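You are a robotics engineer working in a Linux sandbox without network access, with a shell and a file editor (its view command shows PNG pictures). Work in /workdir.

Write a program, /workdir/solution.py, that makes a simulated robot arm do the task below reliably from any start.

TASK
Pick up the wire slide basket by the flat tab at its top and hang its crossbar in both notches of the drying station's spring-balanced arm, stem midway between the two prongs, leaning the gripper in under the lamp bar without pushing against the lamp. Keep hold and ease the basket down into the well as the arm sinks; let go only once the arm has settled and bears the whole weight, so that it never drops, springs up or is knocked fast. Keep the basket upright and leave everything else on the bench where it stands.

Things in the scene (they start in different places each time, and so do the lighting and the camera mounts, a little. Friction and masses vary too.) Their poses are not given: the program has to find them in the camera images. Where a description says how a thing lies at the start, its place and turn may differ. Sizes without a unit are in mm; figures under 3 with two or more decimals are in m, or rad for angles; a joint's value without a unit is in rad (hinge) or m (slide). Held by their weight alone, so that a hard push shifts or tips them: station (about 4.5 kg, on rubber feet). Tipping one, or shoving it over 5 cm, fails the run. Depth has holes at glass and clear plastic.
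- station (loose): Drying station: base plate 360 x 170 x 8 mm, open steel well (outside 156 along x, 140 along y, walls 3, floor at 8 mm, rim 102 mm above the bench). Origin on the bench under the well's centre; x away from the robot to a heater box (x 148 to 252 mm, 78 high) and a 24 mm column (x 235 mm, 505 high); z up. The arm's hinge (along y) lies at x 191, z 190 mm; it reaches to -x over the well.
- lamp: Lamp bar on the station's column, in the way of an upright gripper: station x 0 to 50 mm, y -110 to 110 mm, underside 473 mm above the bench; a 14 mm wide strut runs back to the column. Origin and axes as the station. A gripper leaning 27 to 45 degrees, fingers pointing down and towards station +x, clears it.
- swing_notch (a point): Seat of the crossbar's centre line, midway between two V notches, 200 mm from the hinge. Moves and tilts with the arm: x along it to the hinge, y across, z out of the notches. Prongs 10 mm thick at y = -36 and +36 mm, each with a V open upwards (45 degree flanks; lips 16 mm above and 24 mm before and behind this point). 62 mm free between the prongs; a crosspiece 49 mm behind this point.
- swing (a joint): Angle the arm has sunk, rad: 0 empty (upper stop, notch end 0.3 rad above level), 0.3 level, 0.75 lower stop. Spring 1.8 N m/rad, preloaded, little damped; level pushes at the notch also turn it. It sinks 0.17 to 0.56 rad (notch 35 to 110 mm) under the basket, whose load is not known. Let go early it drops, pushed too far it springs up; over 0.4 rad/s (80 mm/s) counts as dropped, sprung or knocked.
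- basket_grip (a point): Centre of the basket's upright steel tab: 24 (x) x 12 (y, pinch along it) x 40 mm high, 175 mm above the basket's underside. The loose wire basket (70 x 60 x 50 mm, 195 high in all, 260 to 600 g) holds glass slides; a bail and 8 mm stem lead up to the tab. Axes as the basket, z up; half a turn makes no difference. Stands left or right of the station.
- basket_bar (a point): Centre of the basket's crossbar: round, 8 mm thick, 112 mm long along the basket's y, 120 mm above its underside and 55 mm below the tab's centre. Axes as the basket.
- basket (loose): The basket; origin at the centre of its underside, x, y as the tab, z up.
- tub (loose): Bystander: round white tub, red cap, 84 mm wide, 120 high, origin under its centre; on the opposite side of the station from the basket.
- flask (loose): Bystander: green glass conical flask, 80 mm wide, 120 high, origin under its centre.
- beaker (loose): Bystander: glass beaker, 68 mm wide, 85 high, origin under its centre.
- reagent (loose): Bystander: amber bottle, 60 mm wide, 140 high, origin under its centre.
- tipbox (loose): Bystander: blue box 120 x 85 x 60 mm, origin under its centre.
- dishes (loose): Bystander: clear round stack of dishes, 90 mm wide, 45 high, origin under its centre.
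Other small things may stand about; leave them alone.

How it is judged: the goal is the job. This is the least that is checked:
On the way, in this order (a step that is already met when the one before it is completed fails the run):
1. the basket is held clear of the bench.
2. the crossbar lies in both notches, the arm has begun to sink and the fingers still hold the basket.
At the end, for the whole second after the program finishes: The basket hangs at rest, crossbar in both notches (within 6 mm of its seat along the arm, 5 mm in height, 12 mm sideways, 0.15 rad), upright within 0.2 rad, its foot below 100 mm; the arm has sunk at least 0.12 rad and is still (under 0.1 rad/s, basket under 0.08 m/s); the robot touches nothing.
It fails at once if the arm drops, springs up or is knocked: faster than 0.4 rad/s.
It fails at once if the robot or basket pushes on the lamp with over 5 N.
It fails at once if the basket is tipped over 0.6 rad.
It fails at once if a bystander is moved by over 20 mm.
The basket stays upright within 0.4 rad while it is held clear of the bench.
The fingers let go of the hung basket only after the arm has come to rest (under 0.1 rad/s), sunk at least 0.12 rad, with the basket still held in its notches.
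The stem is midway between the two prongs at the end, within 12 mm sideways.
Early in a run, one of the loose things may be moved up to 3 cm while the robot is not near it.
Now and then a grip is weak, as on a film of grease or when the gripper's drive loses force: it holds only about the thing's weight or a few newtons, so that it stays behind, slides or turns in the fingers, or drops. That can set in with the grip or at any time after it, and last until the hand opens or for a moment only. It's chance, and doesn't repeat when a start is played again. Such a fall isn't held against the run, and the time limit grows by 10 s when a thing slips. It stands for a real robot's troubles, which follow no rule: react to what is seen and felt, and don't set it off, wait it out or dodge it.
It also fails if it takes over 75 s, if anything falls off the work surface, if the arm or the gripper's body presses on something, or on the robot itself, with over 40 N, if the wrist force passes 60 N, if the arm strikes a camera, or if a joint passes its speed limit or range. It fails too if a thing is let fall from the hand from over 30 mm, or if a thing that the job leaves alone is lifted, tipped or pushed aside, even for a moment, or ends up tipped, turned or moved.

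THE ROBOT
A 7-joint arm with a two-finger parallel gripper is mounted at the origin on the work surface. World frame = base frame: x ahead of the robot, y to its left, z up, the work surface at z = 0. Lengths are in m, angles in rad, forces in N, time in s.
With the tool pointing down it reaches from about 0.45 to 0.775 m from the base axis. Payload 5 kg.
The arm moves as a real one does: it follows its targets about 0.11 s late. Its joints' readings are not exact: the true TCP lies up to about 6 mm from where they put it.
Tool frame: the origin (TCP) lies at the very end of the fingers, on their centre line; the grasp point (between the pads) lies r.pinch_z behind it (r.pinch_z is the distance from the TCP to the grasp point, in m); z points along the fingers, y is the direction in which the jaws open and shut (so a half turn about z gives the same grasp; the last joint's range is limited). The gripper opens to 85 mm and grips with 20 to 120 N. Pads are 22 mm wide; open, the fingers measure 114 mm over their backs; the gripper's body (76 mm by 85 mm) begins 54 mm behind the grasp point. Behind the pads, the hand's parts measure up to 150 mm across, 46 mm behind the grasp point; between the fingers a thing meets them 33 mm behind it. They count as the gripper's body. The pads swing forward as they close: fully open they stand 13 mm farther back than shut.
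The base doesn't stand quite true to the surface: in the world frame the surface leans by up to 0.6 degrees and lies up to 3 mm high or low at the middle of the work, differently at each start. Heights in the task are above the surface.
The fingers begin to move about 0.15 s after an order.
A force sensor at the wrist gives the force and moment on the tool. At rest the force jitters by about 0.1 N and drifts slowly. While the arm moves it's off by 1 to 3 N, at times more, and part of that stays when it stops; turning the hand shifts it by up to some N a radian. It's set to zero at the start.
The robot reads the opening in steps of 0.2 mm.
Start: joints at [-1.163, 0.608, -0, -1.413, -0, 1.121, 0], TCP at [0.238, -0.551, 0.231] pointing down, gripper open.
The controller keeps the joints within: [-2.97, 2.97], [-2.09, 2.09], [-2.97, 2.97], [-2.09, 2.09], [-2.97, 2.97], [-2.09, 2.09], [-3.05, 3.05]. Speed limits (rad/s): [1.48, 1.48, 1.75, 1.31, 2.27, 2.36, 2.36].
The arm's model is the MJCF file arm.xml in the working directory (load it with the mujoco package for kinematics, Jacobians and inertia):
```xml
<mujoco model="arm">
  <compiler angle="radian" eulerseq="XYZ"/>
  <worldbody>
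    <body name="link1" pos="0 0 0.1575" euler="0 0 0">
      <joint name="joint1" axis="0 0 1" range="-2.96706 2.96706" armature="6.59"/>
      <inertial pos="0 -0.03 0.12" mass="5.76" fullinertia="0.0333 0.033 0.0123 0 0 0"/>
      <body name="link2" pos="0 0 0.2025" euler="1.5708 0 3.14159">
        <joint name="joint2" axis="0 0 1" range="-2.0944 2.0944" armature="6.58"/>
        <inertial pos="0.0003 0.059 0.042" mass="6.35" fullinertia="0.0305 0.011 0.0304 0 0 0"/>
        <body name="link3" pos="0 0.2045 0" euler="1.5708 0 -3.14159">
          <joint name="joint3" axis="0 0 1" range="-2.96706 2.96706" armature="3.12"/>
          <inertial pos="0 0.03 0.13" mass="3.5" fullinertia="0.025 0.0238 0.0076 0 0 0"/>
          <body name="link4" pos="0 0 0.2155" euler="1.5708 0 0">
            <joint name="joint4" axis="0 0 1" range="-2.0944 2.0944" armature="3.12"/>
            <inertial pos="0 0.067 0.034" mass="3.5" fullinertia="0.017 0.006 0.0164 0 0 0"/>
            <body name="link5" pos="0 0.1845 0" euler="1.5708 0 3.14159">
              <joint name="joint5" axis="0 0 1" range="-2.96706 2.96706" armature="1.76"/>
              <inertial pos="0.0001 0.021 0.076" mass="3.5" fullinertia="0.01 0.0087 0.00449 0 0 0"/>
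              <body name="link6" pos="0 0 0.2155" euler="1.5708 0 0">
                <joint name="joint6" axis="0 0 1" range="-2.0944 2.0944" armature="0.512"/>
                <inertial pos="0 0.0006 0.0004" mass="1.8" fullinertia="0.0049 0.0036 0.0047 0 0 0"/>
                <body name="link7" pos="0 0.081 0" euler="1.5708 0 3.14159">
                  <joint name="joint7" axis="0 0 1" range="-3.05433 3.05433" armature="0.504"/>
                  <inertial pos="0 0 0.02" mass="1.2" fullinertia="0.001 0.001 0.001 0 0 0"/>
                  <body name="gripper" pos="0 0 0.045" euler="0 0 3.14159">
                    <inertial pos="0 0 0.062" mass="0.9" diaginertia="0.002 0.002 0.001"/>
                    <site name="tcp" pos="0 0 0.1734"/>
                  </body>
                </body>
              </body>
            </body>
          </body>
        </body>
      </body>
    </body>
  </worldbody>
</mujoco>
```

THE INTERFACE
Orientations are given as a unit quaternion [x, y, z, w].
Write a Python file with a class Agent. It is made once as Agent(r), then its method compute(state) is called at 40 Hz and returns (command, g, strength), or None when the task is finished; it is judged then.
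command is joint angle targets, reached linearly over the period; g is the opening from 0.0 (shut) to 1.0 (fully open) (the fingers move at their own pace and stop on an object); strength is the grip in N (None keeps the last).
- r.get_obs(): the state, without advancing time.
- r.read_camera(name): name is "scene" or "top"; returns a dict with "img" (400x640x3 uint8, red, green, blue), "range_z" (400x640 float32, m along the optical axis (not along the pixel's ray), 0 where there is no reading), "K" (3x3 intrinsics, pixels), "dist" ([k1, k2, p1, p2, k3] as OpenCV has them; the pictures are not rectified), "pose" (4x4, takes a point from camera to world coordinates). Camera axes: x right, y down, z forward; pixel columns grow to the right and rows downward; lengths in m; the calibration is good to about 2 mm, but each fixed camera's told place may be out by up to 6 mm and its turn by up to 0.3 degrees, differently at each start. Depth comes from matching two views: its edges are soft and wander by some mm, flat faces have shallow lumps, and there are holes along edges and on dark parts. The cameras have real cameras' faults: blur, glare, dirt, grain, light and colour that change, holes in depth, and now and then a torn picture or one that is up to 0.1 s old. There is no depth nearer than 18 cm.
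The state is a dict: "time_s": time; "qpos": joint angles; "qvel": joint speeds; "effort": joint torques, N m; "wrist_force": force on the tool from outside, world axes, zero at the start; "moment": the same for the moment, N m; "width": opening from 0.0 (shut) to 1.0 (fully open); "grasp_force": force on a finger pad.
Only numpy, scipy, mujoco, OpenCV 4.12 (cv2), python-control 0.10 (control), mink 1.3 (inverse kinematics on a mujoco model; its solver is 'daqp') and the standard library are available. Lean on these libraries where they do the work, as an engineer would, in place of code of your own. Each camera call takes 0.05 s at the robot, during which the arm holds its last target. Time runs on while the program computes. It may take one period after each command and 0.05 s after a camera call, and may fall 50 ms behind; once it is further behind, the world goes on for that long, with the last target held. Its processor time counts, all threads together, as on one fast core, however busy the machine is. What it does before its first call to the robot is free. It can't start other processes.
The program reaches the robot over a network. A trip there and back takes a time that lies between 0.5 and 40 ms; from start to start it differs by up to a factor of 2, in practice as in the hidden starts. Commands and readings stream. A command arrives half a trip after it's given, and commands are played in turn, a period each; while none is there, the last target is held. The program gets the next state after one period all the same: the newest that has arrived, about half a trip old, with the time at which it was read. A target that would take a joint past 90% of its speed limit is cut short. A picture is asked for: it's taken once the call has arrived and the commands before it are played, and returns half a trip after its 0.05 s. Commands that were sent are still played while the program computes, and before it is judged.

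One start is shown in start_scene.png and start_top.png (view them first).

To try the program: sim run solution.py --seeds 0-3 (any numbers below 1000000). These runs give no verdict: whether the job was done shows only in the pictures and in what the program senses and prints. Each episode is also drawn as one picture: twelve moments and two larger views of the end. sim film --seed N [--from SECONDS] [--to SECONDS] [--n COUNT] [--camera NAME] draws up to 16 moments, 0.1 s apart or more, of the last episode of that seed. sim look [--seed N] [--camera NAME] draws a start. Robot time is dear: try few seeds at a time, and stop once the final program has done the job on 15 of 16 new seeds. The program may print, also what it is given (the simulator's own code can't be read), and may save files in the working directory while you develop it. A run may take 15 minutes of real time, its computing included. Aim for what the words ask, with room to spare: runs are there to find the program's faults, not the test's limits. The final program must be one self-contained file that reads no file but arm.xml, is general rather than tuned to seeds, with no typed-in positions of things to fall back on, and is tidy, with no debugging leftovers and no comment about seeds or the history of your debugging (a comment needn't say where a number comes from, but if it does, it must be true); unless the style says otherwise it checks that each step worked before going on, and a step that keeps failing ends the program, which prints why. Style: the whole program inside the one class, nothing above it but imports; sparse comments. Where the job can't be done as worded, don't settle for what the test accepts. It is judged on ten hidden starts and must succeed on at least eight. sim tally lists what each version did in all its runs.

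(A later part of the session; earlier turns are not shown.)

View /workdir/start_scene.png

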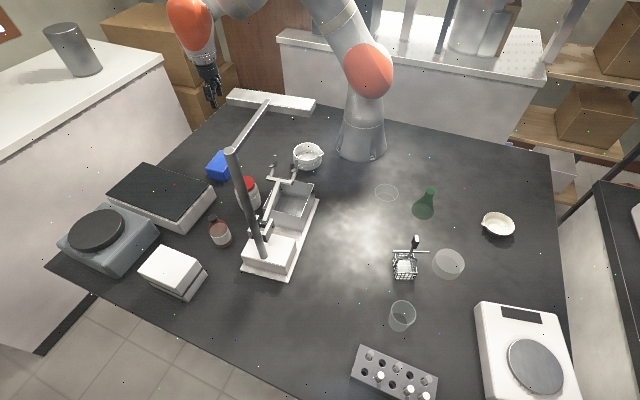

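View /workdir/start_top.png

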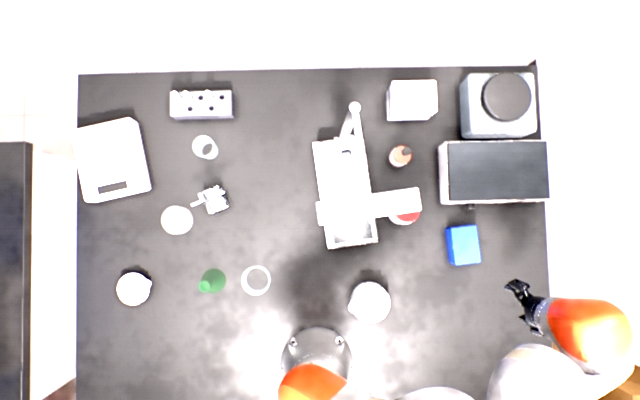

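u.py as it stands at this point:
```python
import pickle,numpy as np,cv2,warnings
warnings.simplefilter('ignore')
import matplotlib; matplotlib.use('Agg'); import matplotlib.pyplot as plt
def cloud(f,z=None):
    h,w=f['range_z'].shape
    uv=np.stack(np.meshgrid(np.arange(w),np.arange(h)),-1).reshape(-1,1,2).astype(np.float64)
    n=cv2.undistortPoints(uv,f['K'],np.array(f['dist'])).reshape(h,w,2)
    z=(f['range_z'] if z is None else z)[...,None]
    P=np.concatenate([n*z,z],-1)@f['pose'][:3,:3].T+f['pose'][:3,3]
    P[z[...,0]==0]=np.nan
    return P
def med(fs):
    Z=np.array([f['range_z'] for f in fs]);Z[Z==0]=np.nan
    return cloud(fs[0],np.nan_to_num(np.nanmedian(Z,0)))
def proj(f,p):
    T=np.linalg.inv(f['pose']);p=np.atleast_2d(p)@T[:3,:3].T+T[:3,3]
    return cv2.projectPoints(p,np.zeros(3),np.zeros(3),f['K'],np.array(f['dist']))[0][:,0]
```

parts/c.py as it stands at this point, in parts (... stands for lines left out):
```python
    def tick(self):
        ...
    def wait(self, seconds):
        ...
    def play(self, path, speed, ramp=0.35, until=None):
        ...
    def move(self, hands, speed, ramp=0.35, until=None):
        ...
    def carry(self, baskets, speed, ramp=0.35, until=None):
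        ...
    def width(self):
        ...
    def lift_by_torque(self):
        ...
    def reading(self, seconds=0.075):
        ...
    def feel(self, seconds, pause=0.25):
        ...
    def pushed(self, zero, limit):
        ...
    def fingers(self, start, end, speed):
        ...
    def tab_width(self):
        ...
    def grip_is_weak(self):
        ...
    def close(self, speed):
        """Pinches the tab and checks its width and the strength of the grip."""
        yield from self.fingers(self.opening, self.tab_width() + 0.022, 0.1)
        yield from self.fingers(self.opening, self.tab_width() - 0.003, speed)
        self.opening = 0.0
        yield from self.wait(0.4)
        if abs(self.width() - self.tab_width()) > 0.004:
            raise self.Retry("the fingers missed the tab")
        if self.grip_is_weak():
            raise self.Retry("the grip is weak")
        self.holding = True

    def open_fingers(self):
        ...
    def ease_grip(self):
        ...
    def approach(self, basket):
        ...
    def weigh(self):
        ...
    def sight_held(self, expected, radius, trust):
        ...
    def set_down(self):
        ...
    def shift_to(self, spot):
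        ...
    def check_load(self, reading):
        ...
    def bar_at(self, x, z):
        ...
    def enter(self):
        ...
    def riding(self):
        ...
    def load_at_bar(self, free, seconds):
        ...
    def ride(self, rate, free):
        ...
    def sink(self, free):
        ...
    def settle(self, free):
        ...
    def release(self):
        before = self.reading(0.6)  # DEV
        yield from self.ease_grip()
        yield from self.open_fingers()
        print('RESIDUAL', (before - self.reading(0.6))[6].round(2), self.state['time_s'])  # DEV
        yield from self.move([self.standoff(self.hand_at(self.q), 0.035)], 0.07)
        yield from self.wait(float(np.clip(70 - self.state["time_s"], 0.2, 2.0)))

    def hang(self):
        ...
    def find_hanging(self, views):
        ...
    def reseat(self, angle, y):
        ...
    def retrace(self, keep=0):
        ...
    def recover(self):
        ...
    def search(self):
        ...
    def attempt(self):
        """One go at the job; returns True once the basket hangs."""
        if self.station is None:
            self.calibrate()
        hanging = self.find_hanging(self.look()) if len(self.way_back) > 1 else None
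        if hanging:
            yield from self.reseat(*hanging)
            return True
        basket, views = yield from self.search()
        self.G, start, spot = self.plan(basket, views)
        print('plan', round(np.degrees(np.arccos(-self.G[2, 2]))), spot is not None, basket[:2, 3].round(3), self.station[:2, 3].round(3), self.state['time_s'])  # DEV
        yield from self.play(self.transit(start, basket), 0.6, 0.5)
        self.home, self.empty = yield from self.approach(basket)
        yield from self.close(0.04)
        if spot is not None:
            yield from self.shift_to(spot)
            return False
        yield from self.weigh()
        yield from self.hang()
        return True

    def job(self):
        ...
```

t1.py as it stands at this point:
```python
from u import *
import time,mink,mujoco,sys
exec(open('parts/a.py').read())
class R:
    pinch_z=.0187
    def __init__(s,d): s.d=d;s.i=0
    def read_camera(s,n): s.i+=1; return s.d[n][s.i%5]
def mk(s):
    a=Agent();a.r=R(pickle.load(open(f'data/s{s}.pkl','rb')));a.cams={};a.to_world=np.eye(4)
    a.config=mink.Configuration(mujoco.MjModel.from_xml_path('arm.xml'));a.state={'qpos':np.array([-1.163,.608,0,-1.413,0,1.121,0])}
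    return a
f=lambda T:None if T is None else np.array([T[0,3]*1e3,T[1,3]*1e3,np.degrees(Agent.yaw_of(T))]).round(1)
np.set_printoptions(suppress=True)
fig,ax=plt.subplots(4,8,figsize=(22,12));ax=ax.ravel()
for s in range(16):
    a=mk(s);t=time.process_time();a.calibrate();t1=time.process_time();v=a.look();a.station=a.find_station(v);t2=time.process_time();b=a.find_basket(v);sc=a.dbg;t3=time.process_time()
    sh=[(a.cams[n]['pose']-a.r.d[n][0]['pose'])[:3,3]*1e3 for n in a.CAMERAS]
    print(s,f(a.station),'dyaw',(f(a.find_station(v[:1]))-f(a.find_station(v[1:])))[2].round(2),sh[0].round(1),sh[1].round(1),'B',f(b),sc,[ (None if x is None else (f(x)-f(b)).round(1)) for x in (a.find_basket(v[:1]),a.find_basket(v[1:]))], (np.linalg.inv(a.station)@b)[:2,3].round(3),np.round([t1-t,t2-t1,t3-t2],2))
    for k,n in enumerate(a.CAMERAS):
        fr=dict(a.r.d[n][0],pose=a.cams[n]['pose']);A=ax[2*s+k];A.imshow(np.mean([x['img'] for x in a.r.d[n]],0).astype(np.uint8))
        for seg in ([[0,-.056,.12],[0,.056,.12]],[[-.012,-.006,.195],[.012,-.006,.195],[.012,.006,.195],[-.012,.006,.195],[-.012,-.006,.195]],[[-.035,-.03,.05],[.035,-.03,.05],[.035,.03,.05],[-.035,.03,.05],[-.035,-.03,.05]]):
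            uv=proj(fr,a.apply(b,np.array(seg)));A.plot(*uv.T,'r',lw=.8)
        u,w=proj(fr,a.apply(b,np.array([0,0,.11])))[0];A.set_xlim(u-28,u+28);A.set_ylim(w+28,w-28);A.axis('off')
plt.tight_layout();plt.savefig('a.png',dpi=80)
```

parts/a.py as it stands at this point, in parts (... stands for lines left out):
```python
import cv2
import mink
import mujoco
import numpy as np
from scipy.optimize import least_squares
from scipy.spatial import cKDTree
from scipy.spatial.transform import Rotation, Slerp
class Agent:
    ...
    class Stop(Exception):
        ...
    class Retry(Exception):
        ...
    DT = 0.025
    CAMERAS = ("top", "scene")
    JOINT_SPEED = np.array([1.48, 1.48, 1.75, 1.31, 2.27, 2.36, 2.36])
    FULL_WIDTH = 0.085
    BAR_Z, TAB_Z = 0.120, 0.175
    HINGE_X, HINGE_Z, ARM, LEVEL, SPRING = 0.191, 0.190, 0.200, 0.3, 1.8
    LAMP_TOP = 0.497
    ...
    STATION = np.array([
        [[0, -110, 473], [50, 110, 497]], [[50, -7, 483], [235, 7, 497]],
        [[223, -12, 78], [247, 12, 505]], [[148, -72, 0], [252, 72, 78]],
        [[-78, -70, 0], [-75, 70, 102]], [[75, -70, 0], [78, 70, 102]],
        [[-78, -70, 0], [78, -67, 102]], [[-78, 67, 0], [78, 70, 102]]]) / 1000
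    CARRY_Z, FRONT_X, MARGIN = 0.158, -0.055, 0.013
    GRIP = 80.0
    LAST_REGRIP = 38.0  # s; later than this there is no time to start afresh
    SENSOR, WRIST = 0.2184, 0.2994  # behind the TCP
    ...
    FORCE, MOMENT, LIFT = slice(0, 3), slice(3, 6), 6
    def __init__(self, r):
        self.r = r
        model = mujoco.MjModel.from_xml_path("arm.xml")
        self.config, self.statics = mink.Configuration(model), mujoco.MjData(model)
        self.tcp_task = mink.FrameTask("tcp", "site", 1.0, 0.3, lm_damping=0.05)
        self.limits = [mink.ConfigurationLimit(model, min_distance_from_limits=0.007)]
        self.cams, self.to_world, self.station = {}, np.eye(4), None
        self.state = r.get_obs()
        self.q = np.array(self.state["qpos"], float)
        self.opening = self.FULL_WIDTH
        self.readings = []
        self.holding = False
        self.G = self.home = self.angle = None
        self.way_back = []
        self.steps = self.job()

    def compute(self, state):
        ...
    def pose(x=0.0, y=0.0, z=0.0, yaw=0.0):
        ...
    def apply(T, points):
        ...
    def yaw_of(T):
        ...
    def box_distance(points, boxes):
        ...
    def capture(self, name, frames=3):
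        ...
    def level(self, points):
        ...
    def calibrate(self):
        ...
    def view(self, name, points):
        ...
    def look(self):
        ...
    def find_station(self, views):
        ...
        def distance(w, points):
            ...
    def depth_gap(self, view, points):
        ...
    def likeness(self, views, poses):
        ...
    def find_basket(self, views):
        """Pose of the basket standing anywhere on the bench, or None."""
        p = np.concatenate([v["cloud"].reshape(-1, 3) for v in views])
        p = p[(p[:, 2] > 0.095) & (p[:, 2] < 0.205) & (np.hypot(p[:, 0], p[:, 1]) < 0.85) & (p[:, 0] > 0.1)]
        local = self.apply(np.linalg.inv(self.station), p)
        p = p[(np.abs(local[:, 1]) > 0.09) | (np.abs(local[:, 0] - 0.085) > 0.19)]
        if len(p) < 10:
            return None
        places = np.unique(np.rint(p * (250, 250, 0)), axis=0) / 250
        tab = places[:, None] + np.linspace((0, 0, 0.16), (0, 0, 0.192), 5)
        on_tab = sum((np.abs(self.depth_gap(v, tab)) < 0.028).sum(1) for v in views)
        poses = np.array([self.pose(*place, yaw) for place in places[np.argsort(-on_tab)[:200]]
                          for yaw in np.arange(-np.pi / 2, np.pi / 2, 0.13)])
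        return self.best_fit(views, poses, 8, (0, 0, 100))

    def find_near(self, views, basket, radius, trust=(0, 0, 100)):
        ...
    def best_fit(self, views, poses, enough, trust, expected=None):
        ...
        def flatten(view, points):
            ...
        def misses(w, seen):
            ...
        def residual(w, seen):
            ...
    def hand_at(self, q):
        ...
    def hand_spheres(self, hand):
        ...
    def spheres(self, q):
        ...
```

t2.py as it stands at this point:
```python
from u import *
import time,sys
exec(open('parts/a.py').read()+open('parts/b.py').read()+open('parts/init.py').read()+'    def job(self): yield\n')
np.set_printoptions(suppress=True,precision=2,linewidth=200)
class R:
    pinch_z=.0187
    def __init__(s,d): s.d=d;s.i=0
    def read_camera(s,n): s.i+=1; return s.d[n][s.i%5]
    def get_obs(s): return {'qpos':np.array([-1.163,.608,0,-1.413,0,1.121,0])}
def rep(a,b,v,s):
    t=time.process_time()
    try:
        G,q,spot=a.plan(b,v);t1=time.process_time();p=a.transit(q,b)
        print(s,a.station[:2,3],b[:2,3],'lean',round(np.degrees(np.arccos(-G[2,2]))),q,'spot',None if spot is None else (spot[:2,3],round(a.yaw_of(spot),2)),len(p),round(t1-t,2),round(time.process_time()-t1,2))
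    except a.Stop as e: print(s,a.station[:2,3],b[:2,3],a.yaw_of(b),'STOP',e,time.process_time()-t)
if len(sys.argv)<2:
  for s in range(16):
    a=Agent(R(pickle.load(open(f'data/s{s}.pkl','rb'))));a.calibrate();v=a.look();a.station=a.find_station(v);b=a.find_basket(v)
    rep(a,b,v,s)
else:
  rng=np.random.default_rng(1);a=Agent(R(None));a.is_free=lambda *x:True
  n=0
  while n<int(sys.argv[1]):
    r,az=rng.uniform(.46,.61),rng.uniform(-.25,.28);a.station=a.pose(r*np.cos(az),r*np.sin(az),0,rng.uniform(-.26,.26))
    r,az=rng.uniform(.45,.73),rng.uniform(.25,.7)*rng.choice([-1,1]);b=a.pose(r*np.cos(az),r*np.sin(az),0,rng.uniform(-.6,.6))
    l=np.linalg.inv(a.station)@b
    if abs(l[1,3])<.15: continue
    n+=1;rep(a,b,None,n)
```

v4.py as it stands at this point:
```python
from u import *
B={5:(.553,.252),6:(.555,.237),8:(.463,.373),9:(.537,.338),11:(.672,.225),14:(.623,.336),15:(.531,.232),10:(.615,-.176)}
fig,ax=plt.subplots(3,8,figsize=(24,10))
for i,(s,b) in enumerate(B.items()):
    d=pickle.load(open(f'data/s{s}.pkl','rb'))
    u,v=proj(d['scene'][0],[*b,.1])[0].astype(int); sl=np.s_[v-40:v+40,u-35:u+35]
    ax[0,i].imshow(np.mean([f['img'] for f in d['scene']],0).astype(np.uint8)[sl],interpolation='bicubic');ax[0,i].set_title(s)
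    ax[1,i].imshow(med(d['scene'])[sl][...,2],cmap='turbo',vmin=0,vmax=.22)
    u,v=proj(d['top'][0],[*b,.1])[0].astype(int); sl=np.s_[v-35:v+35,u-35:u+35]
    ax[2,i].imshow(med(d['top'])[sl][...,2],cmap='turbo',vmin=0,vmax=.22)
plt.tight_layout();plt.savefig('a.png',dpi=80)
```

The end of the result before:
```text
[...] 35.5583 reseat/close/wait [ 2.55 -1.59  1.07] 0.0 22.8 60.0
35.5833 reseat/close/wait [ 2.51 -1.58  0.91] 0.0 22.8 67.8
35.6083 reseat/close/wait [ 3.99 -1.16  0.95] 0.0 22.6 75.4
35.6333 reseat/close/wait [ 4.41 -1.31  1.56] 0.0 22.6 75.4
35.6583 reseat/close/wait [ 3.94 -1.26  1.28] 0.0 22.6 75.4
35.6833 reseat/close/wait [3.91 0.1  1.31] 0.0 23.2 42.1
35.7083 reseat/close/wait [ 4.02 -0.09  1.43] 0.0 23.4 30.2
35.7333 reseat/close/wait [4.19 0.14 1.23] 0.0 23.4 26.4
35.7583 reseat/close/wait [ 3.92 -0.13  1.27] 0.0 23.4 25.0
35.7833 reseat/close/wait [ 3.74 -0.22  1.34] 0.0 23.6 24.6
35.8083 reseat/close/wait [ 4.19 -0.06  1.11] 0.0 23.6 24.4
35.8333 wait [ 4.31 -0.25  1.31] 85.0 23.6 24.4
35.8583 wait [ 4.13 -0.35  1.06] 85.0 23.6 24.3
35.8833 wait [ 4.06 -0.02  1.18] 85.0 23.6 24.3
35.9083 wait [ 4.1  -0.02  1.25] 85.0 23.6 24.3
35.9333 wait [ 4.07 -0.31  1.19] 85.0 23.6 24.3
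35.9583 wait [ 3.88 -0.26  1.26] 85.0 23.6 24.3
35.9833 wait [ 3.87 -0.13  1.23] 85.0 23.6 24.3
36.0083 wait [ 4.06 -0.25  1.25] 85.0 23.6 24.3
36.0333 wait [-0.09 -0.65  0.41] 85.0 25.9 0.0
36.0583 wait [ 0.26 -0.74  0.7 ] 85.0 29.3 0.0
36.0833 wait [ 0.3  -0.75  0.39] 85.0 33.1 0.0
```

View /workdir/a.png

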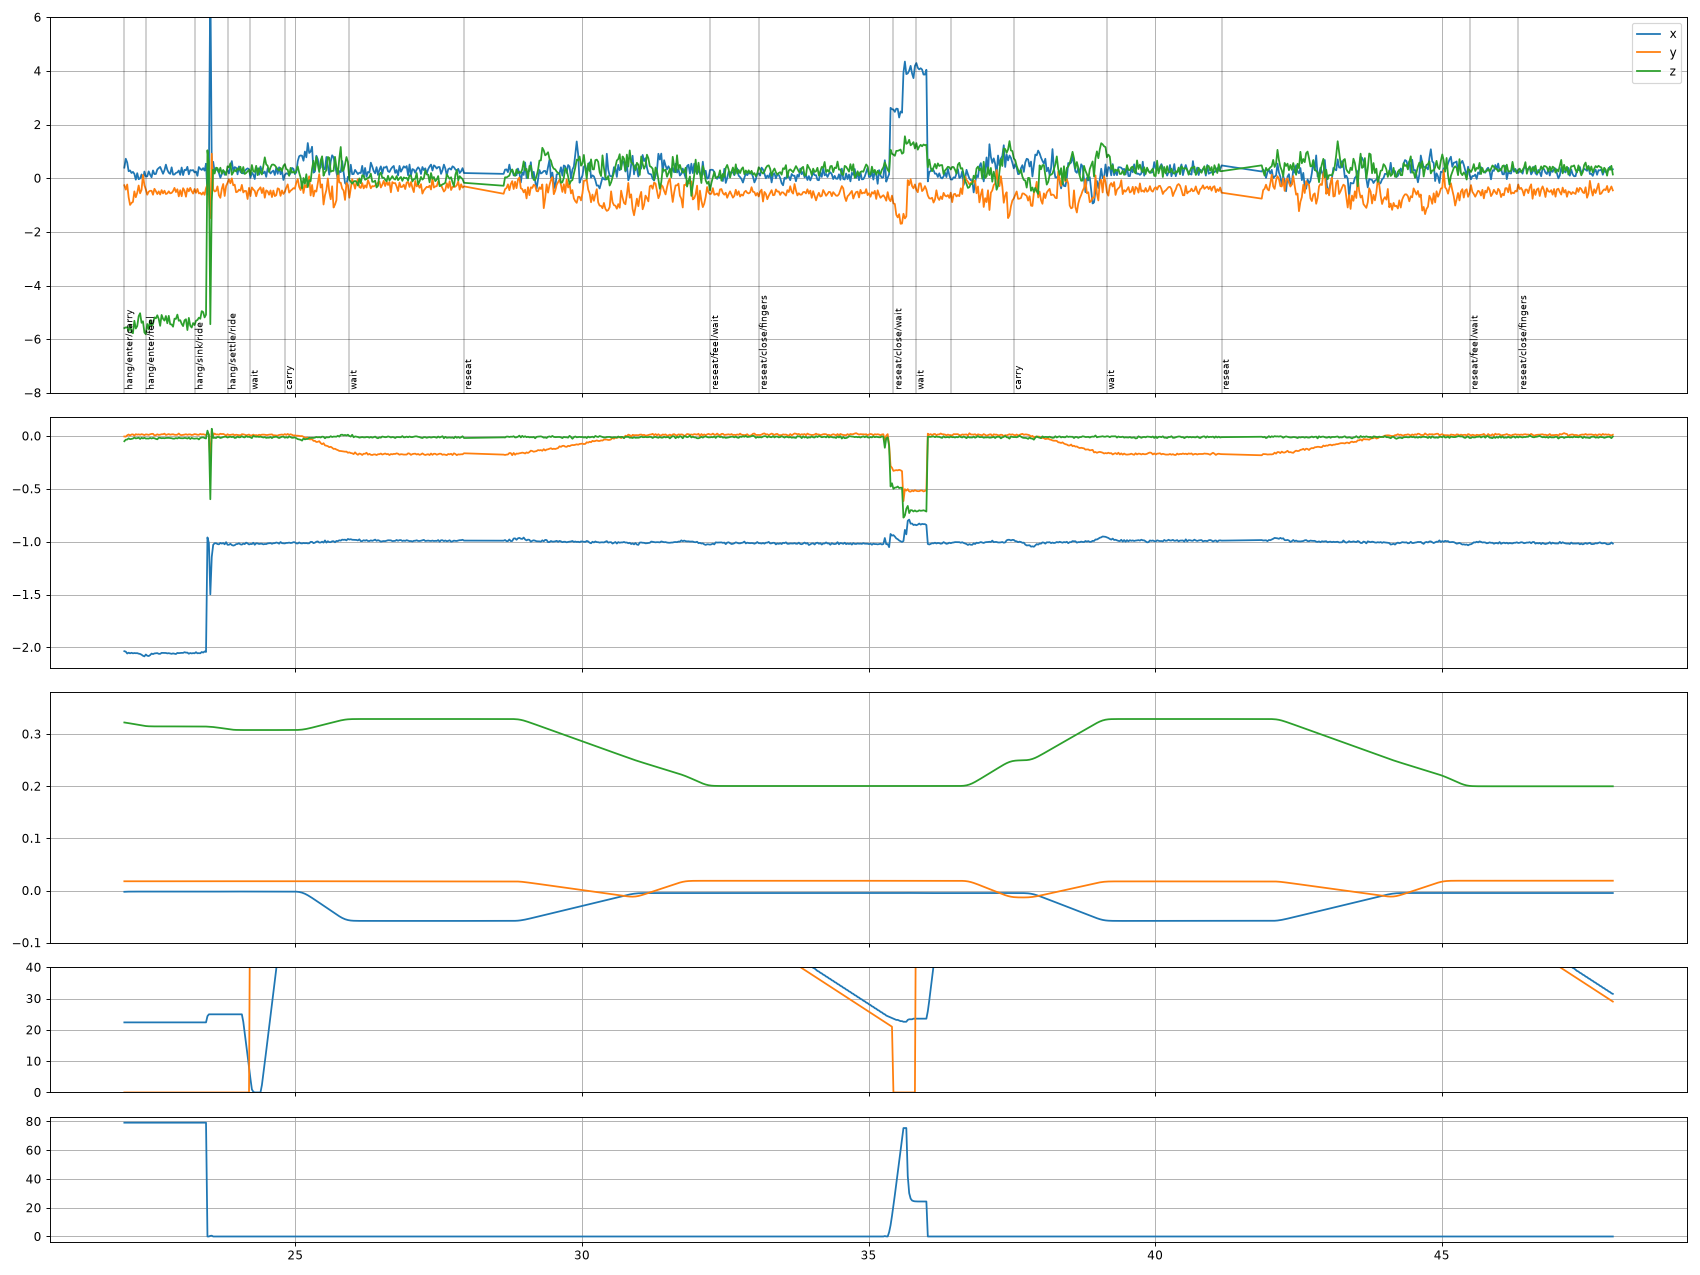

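```bash
cd /workdir; python - <<'E'
def sub(s,a,b):
    assert a in s,a
    return s.replace(a,b)
s=open('parts/c.py').read()
s=sub(s,'''        if self.grip_is_weak():
            raise self.Retry("the grip is weak")
        self.holding = True''','''        self.holding = True''')
s=sub(s,'"""Pinches the tab and checks its width and the strength of the grip."""','"""Pinches the tab and checks its width."""')
s=sub(s,'''        yield from self.close(0.04)
''','''        yield from self.close(0.04)
        if self.grip_is_weak():
            self.holding = False
            raise self.Retry("the grip is weak")
''')
s=sub(s,"        before = self.reading(0.6)  # DEV\n","        before = self.reading(0.4)\n")
a=s.index("        print('RESIDUAL'");b=s.index("\n",a)
s=s[:a]+'''        left = (self.reading(0.4) - before)[self.LIFT]
        print(f"{self.state['time_s']:.1f} s: let go with {left:+.2f} N of {self.weight:.2f} N left on the hand.")'''+s[b:]
open('parts/c.py','w').write(s)
s=open('parts/a.py').read()
s=sub(s,"np.linspace((0, 0, 0.16), (0, 0, 0.192), 5)","np.linspace((0, 0, 0.12), (0, 0, 0.192), 7)")
s=sub(s,"tab = places[:, None]","stem = places[:, None]");s=sub(s,"on_tab = sum((np.abs(self.depth_gap(v, tab))","on_stem = sum((np.abs(self.depth_gap(v, stem))");s=sub(s,"np.argsort(-on_tab)[:200]","np.argsort(-on_stem)[:600]")
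s=sub(s,"        self.G = self.home = self.angle = None\n        self.way_back = []\n","""        self.G = None  # the tool's pose in the basket's frame
        self.home = None  # where on the bench the basket belongs
        self.way_back = []  # (basket poses, speed) legs that lead back there
        self.angle = self.give = None  # set while the basket rides on the arm
        self.empty = self.loaded = self.weight = None
""")
open('parts/a.py','w').write(s)
E
cat > t5.py <<'E'
from u import *
exec(open('parts/a.py').read()+open('parts/b.py').read()+open('parts/c.py').read())
class R:
    pinch_z=.0187
    def __init__(s,d): s.d=d;s.i=0
    def read_camera(s,n): s.i+=1; return s.d[n][s.i%5]
    def get_obs(s): return {'qpos':np.array([-1.163,.608,0,-1.413,0,1.121,0])}
for s in range(16):
    a=Agent(R(pickle.load(open(f'data/s{s}.pkl','rb'))));a.calibrate();v=a.look();b=a.find_basket(v);sc=a.dbg
    a.find_hanging(v);h=a.dbg
    for x in v: c=x['cloud'];c[(np.linalg.norm(c[...,:2]-b[:2,3],axis=2)<.08)&(c[...,2]>.14)]=np.nan
    n=a.find_basket(v);nt=a.dbg
    for x in v: c=x['cloud'];c[np.linalg.norm(c[...,:2]-b[:2,3],axis=2)<.1]=np.nan
    a.find_basket(v);print(s,'true',sc,'no tab',nt,None if n is None else ((n-b)[:2,3]*1e3).round(),'best false',a.dbg,'false hanging',h)
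E
python t5.py
cat > mk.sh <<'E'
cat parts/{a,b,c}.py | grep -v '# DEV' | grep -v 'self.dbg' > solution.py
E
bash mk.sh; cat solution.py; awk 'length>120' solution.py | wc -l
```

```text
0 true 11 no tab 5 None best false -6 false hanging -14
1 true 25 no tab 12 [0. 3.] best false -3 false hanging -17
2 true 15 no tab 9 [-1. -3.] best false -1 false hanging -17
3 true 19 no tab 9 [1. 2.] best false -4 false hanging -10
4 true 23 no tab 11 [0. 0.] best false -3 false hanging -18
5 true 28 no tab 16 [ 0. -0.] best false 3 false hanging -18
6 true 14 no tab 8 [-0.  1.] best false -5 false hanging -6
7 true 14 no tab 6 None best false -5 false hanging -17
8 true 25 no tab 16 [-0. -0.] best false -2 false hanging -17
9 true 27 no tab 15 [-0.  0.] best false -6 false hanging -18
10 true 20 no tab 9 [-0. -0.] best false 1 false hanging -16
11 true 28 no tab 15 [0. 1.] best false -3 false hanging -16
12 true 22 no tab 13 [1. 1.] best false -3 false hanging -6
13 true 15 no tab 6 None best false -4 false hanging -17
14 true 25 no tab 14 [-0.  0.] best false 3 false hanging -14
15 true 17 no tab 9 [0. 1.] best false -5 false hanging -16
import cv2
import mink
import mujoco
import numpy as np
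from scipy.optimize import least_squares
from scipy.spatial import cKDTree
from scipy.spatial.transform import Rotation, Slerp


class Agent:
    """Hangs the slide basket on the drying station's spring arm.

    Poses are 4x4 matrices in the bench frame (z = 0 on the measured surface). The job is a
    generator that yields once per control period.
    """

    class Stop(Exception):
        """The job cannot go on."""

    class Retry(Exception):
        """This attempt failed, but another may work."""

    DT = 0.025
    CAMERAS = ("top", "scene")
    JOINT_SPEED = np.array([1.48, 1.48, 1.75, 1.31, 2.27, 2.36, 2.36])
    FULL_WIDTH = 0.085
    BAR_Z, TAB_Z = 0.120, 0.175
    HINGE_X, HINGE_Z, ARM, LEVEL, SPRING = 0.191, 0.190, 0.200, 0.3, 1.8
    LAMP_TOP = 0.497
    # Station frame, (low corner, high corner): lamp, strut, column, heater, four well walls.
    STATION = np.array([
        [[0, -110, 473], [50, 110, 497]], [[50, -7, 483], [235, 7, 497]],
        [[223, -12, 78], [247, 12, 505]], [[148, -72, 0], [252, 72, 78]],
        [[-78, -70, 0], [-75, 70, 102]], [[75, -70, 0], [78, 70, 102]],
        [[-78, -70, 0], [78, -67, 102]], [[-78, 67, 0], [78, 70, 102]]]) / 1000
    CARRY_Z, FRONT_X, MARGIN = 0.158, -0.055, 0.013
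    GRIP = 80.0
    LAST_REGRIP = 38.0  # s; later than this there is no time to start afresh
    SENSOR, WRIST = 0.2184, 0.2994  # behind the TCP
    # A reading: wrist force, wrist moment, upward force on the hand by the joint torques.
    FORCE, MOMENT, LIFT = slice(0, 3), slice(3, 6), 6

    def __init__(self, r):
        self.r = r
        model = mujoco.MjModel.from_xml_path("arm.xml")
        self.config, self.statics = mink.Configuration(model), mujoco.MjData(model)
        self.tcp_task = mink.FrameTask("tcp", "site", 1.0, 0.3, lm_damping=0.05)
        self.limits = [mink.ConfigurationLimit(model, min_distance_from_limits=0.007)]
        self.cams, self.to_world, self.station = {}, np.eye(4), None
        self.state = r.get_obs()
        self.q = np.array(self.state["qpos"], float)
        self.opening = self.FULL_WIDTH
        self.readings = []
        self.holding = False
        self.G = None  # the tool's pose in the basket's frame
        self.home = None  # where on the bench the basket belongs
        self.way_back = []  # (basket poses, speed) legs that lead back there
        self.angle = self.give = None  # set while the basket rides on the arm
        self.empty = self.loaded = self.weight = None
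        self.steps = self.job()

    def compute(self, state):
        self.state = state
        self.readings.append(np.r_[state["wrist_force"], state["moment"], self.lift_by_torque()])
        try:
            next(self.steps)
        except StopIteration:
            return None
        return self.q.copy(), self.opening / self.FULL_WIDTH, self.GRIP

    # ---- geometry ----

    @staticmethod
    def pose(x=0.0, y=0.0, z=0.0, yaw=0.0):
        c, s = np.cos(yaw), np.sin(yaw)
        return np.array([[c, -s, 0, x], [s, c, 0, y], [0, 0, 1, z], [0, 0, 0, 1.0]])

    @staticmethod
    def apply(T, points):
        return points @ T[:3, :3].T + T[:3, 3]

    @staticmethod
    def yaw_of(T):
        return np.arctan2(T[1, 0], T[0, 0])

    @staticmethod
    def box_distance(points, boxes):
        """Signed distance from each point to the nearest box."""
        d = np.abs(points[:, None] - boxes.mean(1)) - (boxes[:, 1] - boxes[:, 0]) / 2
        return (np.linalg.norm(np.maximum(d, 0), axis=2) + np.minimum(d.max(2), 0)).min(1)

    # ---- perception ----

    def capture(self, name, frames=3):
        """Median depth of a few pictures, as points in the camera frame (NaN at holes)."""
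        shots = [self.r.read_camera(name) for _ in range(frames)]
        stack = np.sort([np.nan_to_num(s["range_z"]) for s in shots], axis=0)
        holes = (stack <= 0).sum(0)
        middle = np.minimum((frames + holes - 1) // 2, frames - 1)
        depth = np.take_along_axis(stack, middle[None], 0)[0]
        depth[depth <= 0] = np.nan
        if name not in self.cams:
            K, dist = np.array(shots[0]["K"], float), np.array(shots[0]["dist"], float)
            pixels = np.indices(depth.shape, np.float32)[::-1].reshape(2, -1).T.copy()
            rays = cv2.undistortPoints(pixels[:, None], K, dist).reshape(*depth.shape, 2)
            self.cams[name] = {"K": K, "dist": dist, "pose": np.array(shots[0]["pose"], float),
                               "rays": np.dstack([rays, np.ones_like(depth)])}
        return self.cams[name]["rays"] * depth[..., None]

    def level(self, points):
        """The transform that puts the bench, as seen in these world points, at z = 0."""
        p = points[::4, ::4].reshape(-1, 3)
        p = p[(np.abs(p[:, 2]) < 0.03) & (np.hypot(p[:, 0], p[:, 1]) < 0.9)]
        if len(p) < 500:
            raise self.Stop("the bench is not in view")
        A = np.c_[p[:, :2], np.ones(len(p))]
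        plane = least_squares(lambda w: A @ w - p[:, 2], [0, 0, np.median(p[:, 2])],
                              loss="cauchy", f_scale=0.002).x
        T = self.pose(z=-plane[2])
        T[:3, :3] = Rotation.from_rotvec([-plane[1], plane[0], 0]).as_matrix()
        return T

    def calibrate(self):
        """Levels both cameras on the bench and lets them meet halfway at the station."""
        self.cams, levels, seen = {}, [], []
        for name in self.CAMERAS:
            points = self.capture(name)
            cam = self.cams[name]
            levels.append(self.level(self.apply(cam["pose"], points)))
            cam["pose"] = levels[-1] @ cam["pose"]
            cam["points"] = points
        self.to_world = np.linalg.inv(np.mean(levels, 0))
        self.to_world[:3, :3] = Rotation.from_matrix(self.to_world[:3, :3]).as_matrix()
        for name in self.CAMERAS:
            seen.append(self.find_station([self.view(name, self.cams[name].pop("points"))]))
        if any(T is None for T in seen):
            raise self.Retry("the station was not seen by both cameras")
        centre = np.mean([T[:3, 3] for T in seen], 0)
        for name, T in zip(self.CAMERAS, seen):
            self.cams[name]["pose"][:3, 3] += centre - T[:3, 3]
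        self.station = self.pose(*centre, np.mean([self.yaw_of(T) for T in seen]))

    def view(self, name, points):
        """A camera's points in the bench frame, without the robot and its soft edges."""
        cam = self.cams[name]
        cloud = self.apply(cam["pose"], points)
        centres, radii = self.spheres(self.state["qpos"])
        raised = (cloud[..., 2] > 0.06) & (np.hypot(cloud[..., 0], cloud[..., 1]) < 1.0)
        p = cloud[raised]
        near = np.zeros(len(p), bool)
        for centre, radius in zip(centres, radii):
            near |= ((p - centre) ** 2).sum(1) < (radius + 0.02) ** 2
        robot = np.zeros(raised.shape, np.uint8)
        robot[raised] = near
        cloud[cv2.dilate(robot, np.ones((5, 5), np.uint8)) > 0] = np.nan
        return {"cam": cam, "cloud": cloud}

    def look(self):
        """Pictures from both cameras; also follows the station, should it have moved."""
        views = [self.view(name, self.capture(name)) for name in self.CAMERAS]
        station = self.find_station(views)
        if station is not None:
            corners = self.STATION.reshape(-1, 3)
            if np.abs(self.apply(station, corners) - self.apply(self.station, corners)).max() > 0.004:
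                self.station = station
        return views

    def find_station(self, views):
        """Pose of the station, from its lamp and then from all its fixed parts, or None."""
        p = np.concatenate([v["cloud"].reshape(-1, 3) for v in views])
        p = p[(p[:, 2] > 0.03) & (p[:, 2] < 0.52) & (np.hypot(p[:, 0], p[:, 1]) < 0.95) & (p[:, 0] > 0)]
        top = p[np.abs(p[:, 2] - self.LAMP_TOP) < 0.006]
        if len(top) < 200:
            return None
        top = top[::len(top) // 200]

        def distance(w, points):
            local = self.apply(np.linalg.inv(self.pose(w[0], w[1], 0, w[2])), points)
            return self.box_distance(local, self.STATION)

        centre = np.median(top, 0)
        starts = [(centre[0] - back * np.cos(a), centre[1] - back * np.sin(a), a)
                  for a in np.arange(-np.pi, np.pi, 0.1) for back in (0.03, 0.06, 0.09)]
        if self.station is not None:
            starts.append((*self.station[:2, 3], self.yaw_of(self.station)))
        w = min(starts, key=lambda w: np.minimum(np.abs(distance(w, top)), 0.03).sum())
        w = least_squares(distance, w, args=(top,), loss="soft_l1", f_scale=0.005).x
        p = p[::max(1, len(p) // 12000)]
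        p = p[np.abs(distance(w, p)) < 0.012]
        w = least_squares(distance, w, args=(p,), loss="cauchy", f_scale=0.002, ftol=1e-5).x
        if np.mean(np.abs(distance(w, top)) < 0.008) < 0.75:
            return None
        return self.pose(w[0], w[1], 0, w[2])

    def depth_gap(self, view, points):
        """How far the seen surface lies behind each point, along the camera's axis."""
        cam = view["cam"]
        to_cam = np.linalg.inv(cam["pose"])
        p = self.apply(to_cam, points.reshape(-1, 3))
        n = p[:, :2] / p[:, 2:]
        r2 = (n ** 2).sum(1, keepdims=True)
        k1, k2, _, _, k3 = cam["dist"]
        uv = n * (1 + r2 * (k1 + r2 * (k2 + r2 * k3))) * np.diag(cam["K"])[:2] + cam["K"][:2, 2]
        u, v = np.clip(np.rint(uv), 0, np.array(view["cloud"].shape[1::-1]) - 1).astype(int).T
        return (self.apply(to_cam, view["cloud"][v, u])[:, 2] - p[:, 2]).reshape(points.shape[:-1])

    def likeness(self, views, poses):
        """For each pose: basket points seen in place, less those seen through or crowded."""
        solid = [(0, y, 0.122) for y in np.linspace(-0.05, 0.05, 11)]
        solid += [(x, 0, z) for x in (-0.006, 0.006) for z in (0.165, 0.18, 0.192)]
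        free = [(x, y, 0.112) for x in (-0.024, 0.024) for y in (-0.045, -0.025, 0.025, 0.045)]
        free += [(0, y, 0.112) for y in (-0.075, 0.075)] + [(0, y, 0.18) for y in (-0.03, 0.03)]
        probes = np.array(solid + free) @ poses[:, :3, :3].transpose(0, 2, 1) + poses[:, None, :3, 3]
        gaps = np.array([self.depth_gap(v, probes) for v in views])
        hit, through, n = np.abs(gaps) < 0.028, gaps > 0.045, len(solid)
        return hit[..., :n].sum((0, 2)) - through[..., :n].sum((0, 2)) - 2 * hit[..., n:].sum((0, 2))

    def find_basket(self, views):
        """Pose of the basket standing anywhere on the bench, or None."""
        p = np.concatenate([v["cloud"].reshape(-1, 3) for v in views])
        p = p[(p[:, 2] > 0.095) & (p[:, 2] < 0.205) & (np.hypot(p[:, 0], p[:, 1]) < 0.85) & (p[:, 0] > 0.1)]
        local = self.apply(np.linalg.inv(self.station), p)
        p = p[(np.abs(local[:, 1]) > 0.09) | (np.abs(local[:, 0] - 0.085) > 0.19)]
        if len(p) < 10:
            return None
        places = np.unique(np.rint(p * (250, 250, 0)), axis=0) / 250
        stem = places[:, None] + np.linspace((0, 0, 0.12), (0, 0, 0.192), 7)
        on_stem = sum((np.abs(self.depth_gap(v, stem)) < 0.028).sum(1) for v in views)
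        poses = np.array([self.pose(*place, yaw) for place in places[np.argsort(-on_stem)[:600]]
                          for yaw in np.arange(-np.pi / 2, np.pi / 2, 0.13)])
        return self.best_fit(views, poses, 8, (0, 0, 100))

    def find_near(self, views, basket, radius, trust=(0, 0, 100)):
        """Pose of the basket within the radius of where it is thought to be, or None."""
        steps = np.arange(-radius, radius + 0.001, 0.004)
        poses = np.array([basket @ self.pose(x, y, 0, yaw) for x in steps for y in steps
                          for yaw in (0, -0.12, 0.12, -0.24, 0.24)])
        return self.best_fit(views, poses, 4, trust, basket)

    def best_fit(self, views, poses, enough, trust, expected=None):
        """Takes the likeliest pose and centres the basket's skeleton in its blurred outline.

        Depth counts for little; `trust` weighs the expected x, y and z against the pictures.
        """
        scores = self.likeness(views, poses)
        if scores.max() < enough:
            return None
        start = poses[scores.argmax()]
        place = start[:3, 3]
        expected = place if expected is None else expected[:3, 3]
        skeleton = np.concatenate(
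            [np.linspace((0, -0.053, 0.12), (0, 0.053, 0.12), 107), np.linspace((0, 0, 0.09), (0, 0, 0.16), 70)]
            + [np.linspace((0, y, 0.07), (0, 0, 0.09), 35) for y in (-0.029, 0.029)]
            + [np.linspace((x, 0, 0.16), (x, 0, 0.191), 32) for x in np.linspace(-0.006, 0.006, 9)])

        def flatten(view, points):
            to_cam = np.linalg.inv(view["cam"]["pose"])
            p = self.apply(to_cam, points)
            return np.c_[p[:, :2] / p[:, 2:] * self.apply(to_cam, place + (0, 0, 0.15))[2], 0.12 * p[:, 2]]

        def misses(w, seen):
            model = self.apply(self.pose(*w), skeleton)
            return [cKDTree(flatten(v, model)).query(p)[0] for v, p in zip(views, seen)]

        def residual(w, seen):
            return np.r_[np.concatenate(misses(w, seen)), np.tile((w[:3] - expected) * trust / 3, 9)]

        seen = []
        for v in views:
            p = v["cloud"].reshape(-1, 3) - place
            keep = (p[:, 2] > 0.092) & (p[:, 2] < 0.21) & (np.hypot(p[:, 0], p[:, 1]) < 0.08)
            # Thin parts blend with what lies behind them and read too deep.
            seen.append(flatten(v, p[keep] + place) - (0, 0, 0.12 * 0.008))
        w = np.r_[place, self.yaw_of(start)]
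        for gate in (0.016, 0.012):
            close = [p[d < gate] for p, d in zip(seen, misses(w, seen))]
            w = least_squares(residual, w, args=(close,), x_scale=(0.001, 0.001, 0.001, 0.02),
                              loss="soft_l1", f_scale=0.006, ftol=1e-5).x
        return self.pose(*w)

    # ---- kinematics ----

    def hand_at(self, q):
        self.config.update(np.asarray(q, float))
        return np.linalg.inv(self.to_world) @ self.config.get_transform_frame_to_world("tcp", "site").as_matrix()
< truncated lines 302-639 >
...    raise self.Retry("the basket has moved out of this grasp's reach")
            route = [self.standoff(hand), self.pose(z=0.03) @ hand, hand]
            if not (yield from self.move(route, 0.08, 0.4, self.pushed(zero, 5))):
                yield from self.wait(0.15)
                seen = self.find_near(self.look(), basket, 0.036)
                confirmed = doubted is not None and np.linalg.norm((doubted - basket)[:3, 3]) < 0.004
                if seen is None or confirmed or np.linalg.norm((seen - basket)[:3, 3]) < 0.006:
                    self.opening = self.tab_width() + 0.04
                    empty = yield from self.feel(0.6, 0.1)
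                    if np.linalg.norm((empty - zero)[self.MOMENT]) < 0.06:
                        return basket, empty
                doubted = basket
            print("The basket is not where the fingers expected it; looking again.")
            self.opening = self.FULL_WIDTH
            yield from self.move([self.standoff(self.hand_at(self.q))], 0.15)
        raise self.Retry("the fingers could not be put round the tab")

    def weigh(self):
        """Lifts the basket just clear of the bench, weighs it and sights it."""
        low = self.pose(z=0.02) @ self.home
        yield from self.carry([low], 0.04)
        self.loaded = yield from self.feel(0.6, 0.35)
        change = self.empty - self.loaded
        self.weight = change[self.LIFT]
        if not 2.2 < self.weight < 6.3 or abs(change[2] - self.weight) > 1.2:
            raise self.Retry(f"a weight of {self.weight:.1f} N is not the basket's")
        self.sight_held(low, 0.024, (1, 1, 100))
        self.check_load(self.loaded)

    def sight_held(self, expected, radius, trust):
        """Corrects the grasp by where the cameras see the held basket."""
        seen = self.find_near(self.look(), expected, radius, trust)
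        if seen is None:
            return
        offset = (np.linalg.inv(expected) @ seen)[:3, 3]
        # Across the jaws the offset is only the error between arm and cameras.
        if np.linalg.norm(np.cross(offset, self.G[:3, 1])) > 0.009:
            raise self.Retry("the tab has shifted between the pads")
        self.G = self.pose(*-offset) @ self.G

    def set_down(self):
        """Lowers the basket, slowly over the last stretch, until the bench bears it; then lets go."""
        high = self.pose(z=0.035) @ self.home
        if self.hand_at(self.q)[2, 3] > (high @ self.G)[2, 3]:
            yield from self.carry([high], 0.15, 0.4)
        # The bench is stiff: how far the basket hangs below the hand has to be seen or felt for.
        yield from self.wait(0.15)
        expected = self.hand_at(self.q) @ np.linalg.inv(self.G)
        seen = self.find_near(self.look(), expected, 0.02, (4, 2, 2))
        if seen is not None and np.linalg.norm((seen - expected)[:3, 3]) < 0.007 and expected[2, 3] > 0.012:
            yield from self.carry([self.pose(z=0.011) @ self.home], 0.05, 0.3)
        zero = yield from self.feel(0.1)
        if (self.empty - zero)[self.LIFT] > 1.5:
            landed = yield from self.carry([self.pose(z=-0.012) @ self.home], 0.006, 0.1,
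                                           lambda: (self.reading(0.025) - zero)[2] > 1.5)
            if not landed and (self.empty - self.reading())[self.LIFT] > 1.5:
                raise self.Stop("the basket did not touch down")
        yield from self.open_fingers()
        self.opening = self.FULL_WIDTH
        yield from self.move([self.standoff(self.hand_at(self.q))], 0.15)

    def shift_to(self, spot):
        """Stands the basket at a spot from which it can be gripped for hanging."""
        height = 0.03 if np.linalg.norm((spot - self.home)[:3, 3]) < 0.035 else self.CARRY_Z
        up = [self.pose(z=height) @ T for T in (self.home, spot)]
        self.way_back = [(up[:1], 0.18)]
        yield from self.carry(up, 0.2, 0.4)
        self.home, self.way_back = spot, []
        yield from self.set_down()

    def check_load(self, reading):
        if np.linalg.norm((reading - self.loaded)[self.MOMENT]) > 0.07:
            raise self.Retry("the basket has turned or slid in the fingers")
        if self.grip_is_weak() and self.state["time_s"] < self.LAST_REGRIP:
            raise self.Retry("the grip has gone weak")

    def bar_at(self, x, z):
        return self.station @ self.pose(x, 0, z - self.BAR_Z)

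    def enter(self):
        """Threads the crossbar over the lips while the bail passes under the prongs.

        The gap for this is about 12 mm high, so other heights are tried after a touch.
        Returns the reading just above the notches.
        """
        for lift in (0.0, 0.006, -0.006, 0.012):
            before, past, over, hover = (self.bar_at(x, z + lift) for x, z in (
                (-0.031, 0.278), (-0.013, 0.277), (-0.002, 0.272), (-0.002, 0.264)))
            zero, out = self.reading(0.2), [self.bar_at(-0.04, 0.278 + lift)]
            touched = ((yield from self.carry([before], 0.05, until=self.pushed(zero, 3)))
                       or (yield from self.carry([past], 0.011, 0.15, self.pushed(zero, 1.8))))
            if not touched:
                out.insert(0, past)
                if not (yield from self.carry([over, hover], 0.02, 0.2, self.pushed(zero, 1.8))):
                    reading = yield from self.feel(0.6)
                    if np.linalg.norm((reading - self.loaded)[self.MOMENT]) < 0.09:
                        self.G = self.pose(z=lift) @ self.G
                        return reading
            print("The basket touched a prong; backing out.")
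            yield from self.carry(out, 0.018, 0.2)
            self.check_load((yield from self.feel(0.2)))
        raise self.Retry("no way in between the prongs")

    def riding(self):
        """Pose of the basket on the arm, with the give (x, y, roll, yaw) about its crossbar."""
        give = self.pose(*self.give[:2], self.BAR_Z)
        give[:3, :3] = Rotation.from_euler("xz", self.give[2:]).as_matrix()
        return self.hung(self.angle) @ give @ self.pose(z=-self.BAR_Z)

    def load_at_bar(self, free, seconds):
        """Force on the hand, and moment about the crossbar's centre, in the station's axes."""
        change = self.reading(seconds) - free
        force, moment = change[self.FORCE], change[self.MOMENT]
        lever = (0, 0, self.BAR_Z) - self.apply(self.G, np.array([0, 0, -self.SENSOR]))
        return force, self.G[:3, :3] @ moment - np.cross(lever, force)

    def ride(self, rate, free):
        """One period of following the arm's arc, giving way so that the crossbar finds its seat."""
        force, moment = self.load_at_bar(free, 0.125)
        if np.linalg.norm(force[:2]) > 8 or force[2] > 3 or self.angle > 0.68 or np.abs(self.give[:2]).max() > 0.016:
            raise self.Retry("the basket is not riding on the arm as it should")
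        push, slack = np.r_[force[:2], moment[::2]], np.array([0.1, 0.15, 0.04, 0.03])
        limit = np.array([0.003, 0.002, 0.015, 0.02])
        self.give += np.clip((push - np.clip(push, -slack, slack)) * (0.0012, 0.0005, 0.05, 0.08), -limit, limit) * self.DT
        self.angle += rate * self.DT
        q = self.solve(self.riding() @ self.G, self.q)
        if q is None:
            raise self.Retry("the sinking arm is out of reach")
        self.q = q
        yield from self.tick()

    def sink(self, free):
        """Lowers the basket until the wrist bears next to none of it."""
        rate = 0.0
        while (borne := (free - self.reading(0.3))[2]) > 0.25:
            wanted = min(0.08 if self.angle < 0.03 else 0.16, 1.3 * borne * self.ARM / self.SPRING)
            rate = min(wanted, rate + 0.3 * self.DT)
            yield from self.ride(rate, free)

    def settle(self, free):
        """Trims the height until the arm is at rest and bears the whole weight."""
        for tolerance in (0.08, 0.1, 0.12, 0.15, 0.25):
            for _ in range(18):
                yield from self.ride(0.0, free)
            borne = (free - (yield from self.feel(0.4)))[self.LIFT]
            force, moment = self.load_at_bar(free, 0.4)
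            if abs(borne) < tolerance and np.abs(force).max() < 0.5 + 3 * tolerance:
                break
            step = 0.85 * borne * self.ARM / self.SPRING
            window = np.hanning(int(abs(step) / 0.06 / self.DT) + 10)
            for share in window / window.sum():
                yield from self.ride(step * share / self.DT, free)
        else:
            raise self.Retry("the arm did not take over the weight")
        if self.angle < 0.08 or np.linalg.norm(moment) > 0.2:
            raise self.Retry("the crossbar is not lying in both notches")

    def release(self):
        before = self.reading(0.4)
        yield from self.ease_grip()
        yield from self.open_fingers()
        left = (self.reading(0.4) - before)[self.LIFT]
        print(f"{self.state['time_s']:.1f} s: let go with {left:+.2f} N of {self.weight:.2f} N left on the hand.")
        yield from self.move([self.standoff(self.hand_at(self.q), 0.035)], 0.07)
        yield from self.wait(float(np.clip(70 - self.state["time_s"], 0.2, 2.0)))

    def hang(self):
        route = self.carry_route(self.home, self.G)
        if self.room([T @ self.G for T in route + self.hang_route(self.G)], 0.009) < 0.002:
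            raise self.Retry("things have moved and this grasp has no room left")
        self.way_back = [(route[-2:0:-1], 0.18)]
        yield from self.carry(route[1:], 0.2, 0.6)
        self.check_load((yield from self.feel(0.2)))
        self.sight_held(route[-1], 0.02, (4, 2, 4))
        self.way_back.append(([self.front(self.G)], 0.04))
        hover = yield from self.enter()
        self.angle, self.give = -0.075, np.array([-0.002, 0, 0, 0])
        free = hover + self.empty - self.loaded
        free[self.FORCE] = hover[self.FORCE] + (0, 0, self.weight)
        yield from self.sink(free)
        yield from self.settle(free)
        yield from self.release()

    def find_hanging(self, views):
        """(arm angle, sideways offset) of the basket hanging in the notches, or None."""
        poses = np.array([self.hung(a) @ self.pose(y=y) for a in np.arange(0.08, 0.66, 0.015)
                          for y in np.arange(-0.024, 0.025, 0.004)])
        seen = self.best_fit(views, poses, 7, (0, 0, 0))
        if seen is None:
            return None
        # Sighted obliquely, x and z trade off; the arm's arc settles which is which.
        for _ in range(2):
            _, y, z = self.apply(np.linalg.inv(self.station), seen[:3, 3])
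            angle = self.LEVEL + np.arcsin((self.HINGE_Z - self.BAR_Z - z) / self.ARM)
            seen = self.best_fit(views, np.array([self.hung(angle) @ self.pose(y=y)]), -np.inf, (10, 0, 0))
        return angle, y

    def reseat(self, angle, y):
        """Takes hold of a basket that fell into the notches, to centre and settle it."""
        hand = self.hung(angle) @ self.pose(y=y) @ self.G
        self.angle, self.give = angle, np.zeros(4)
        yield from self.move([self.standoff(hand, 0.035), self.pose(z=0.02) @ hand, hand], 0.05)
        self.opening = self.tab_width() + 0.04
        free = yield from self.feel(0.6)
        yield from self.close(0.012)
        yield from self.carry([self.hung(angle)], 0.005)
        yield from self.settle(free)
        yield from self.release()

    def retrace(self, keep=0):
        while len(self.way_back) > keep:
            poses, speed = self.way_back.pop()
            yield from self.carry(poses, speed, 0.5)

    def recover(self):
        """Backs out the way it came and, if it still has the basket, sets it down again."""
        on_arm = self.angle is not None
        if self.holding:
            if on_arm:
                arc = [self.hung(a) @ self.pose(*self.give[:2]) for a in np.arange(self.angle, -0.1, -0.05)]
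                yield from self.carry(arc + [self.bar_at(-0.013, 0.277)], 0.025)
            self.angle = None
            yield from self.retrace()
            yield from self.set_down()
        elif self.G is not None:
            self.opening = self.FULL_WIDTH
            yield from self.wait(0.6)
            hand = self.hand_at(self.q)
            if hand[2, 3] < (0.29 if on_arm else 0.22):
                yield from self.move([self.standoff(hand, 0.035 if on_arm else 0.06)], 0.08)
            self.angle = None
            if len(self.way_back) > 1:
                yield from self.carry([self.front(self.G)], 0.08)
                yield from self.wait(2.0)

    def search(self):
        """Finds the basket on the bench, drawing the arm out of the way if it must."""
        yield from self.retrace()
        for last in (False, True):
            yield from self.wait(0.15)
            views = self.look()
            basket = self.find_basket(views)
            if basket is not None:
                return basket, views
            if not last:
                yield from self.play(np.linspace(self.q, self.folded(self.q), 30), 0.5, 0.5)
        raise self.Stop("no upright basket is to be seen on the bench")

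    def attempt(self):
        """One go at the job; returns True once the basket hangs."""
        if self.station is None:
            self.calibrate()
        hanging = self.find_hanging(self.look()) if len(self.way_back) > 1 else None
        if hanging:
            yield from self.reseat(*hanging)
            return True
        basket, views = yield from self.search()
        self.G, start, spot = self.plan(basket, views)
        yield from self.play(self.transit(start, basket), 0.6, 0.5)
        self.home, self.empty = yield from self.approach(basket)
        yield from self.close(0.04)
        if self.grip_is_weak():
            self.holding = False
            raise self.Retry("the grip is weak")
        if spot is not None:
            yield from self.shift_to(spot)
            return False
        yield from self.weigh()
        yield from self.hang()
        return True

    def job(self):
        failed = False
        try:
            for _ in range(8):
                try:
                    if failed:
                        yield from self.recover()
                    failed = False
                    if (yield from self.attempt()):
                        break
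                except self.Retry as reason:
                    print(f"{self.state['time_s']:.1f} s: {reason}; trying again.")
                    failed = True
            else:
                raise self.Stop("too many attempts failed")
            hanging = self.find_hanging(self.look())
            if hanging:
                print(f"Done: arm sunk {hanging[0]:.2f} rad, stem {1000 * hanging[1]:+.0f} mm from the middle.")
            else:
                print("Let go with the arm bearing the weight, but the cameras cannot confirm it.")
        except self.Stop as reason:
            print(f"Giving up: {reason}.")
2
```

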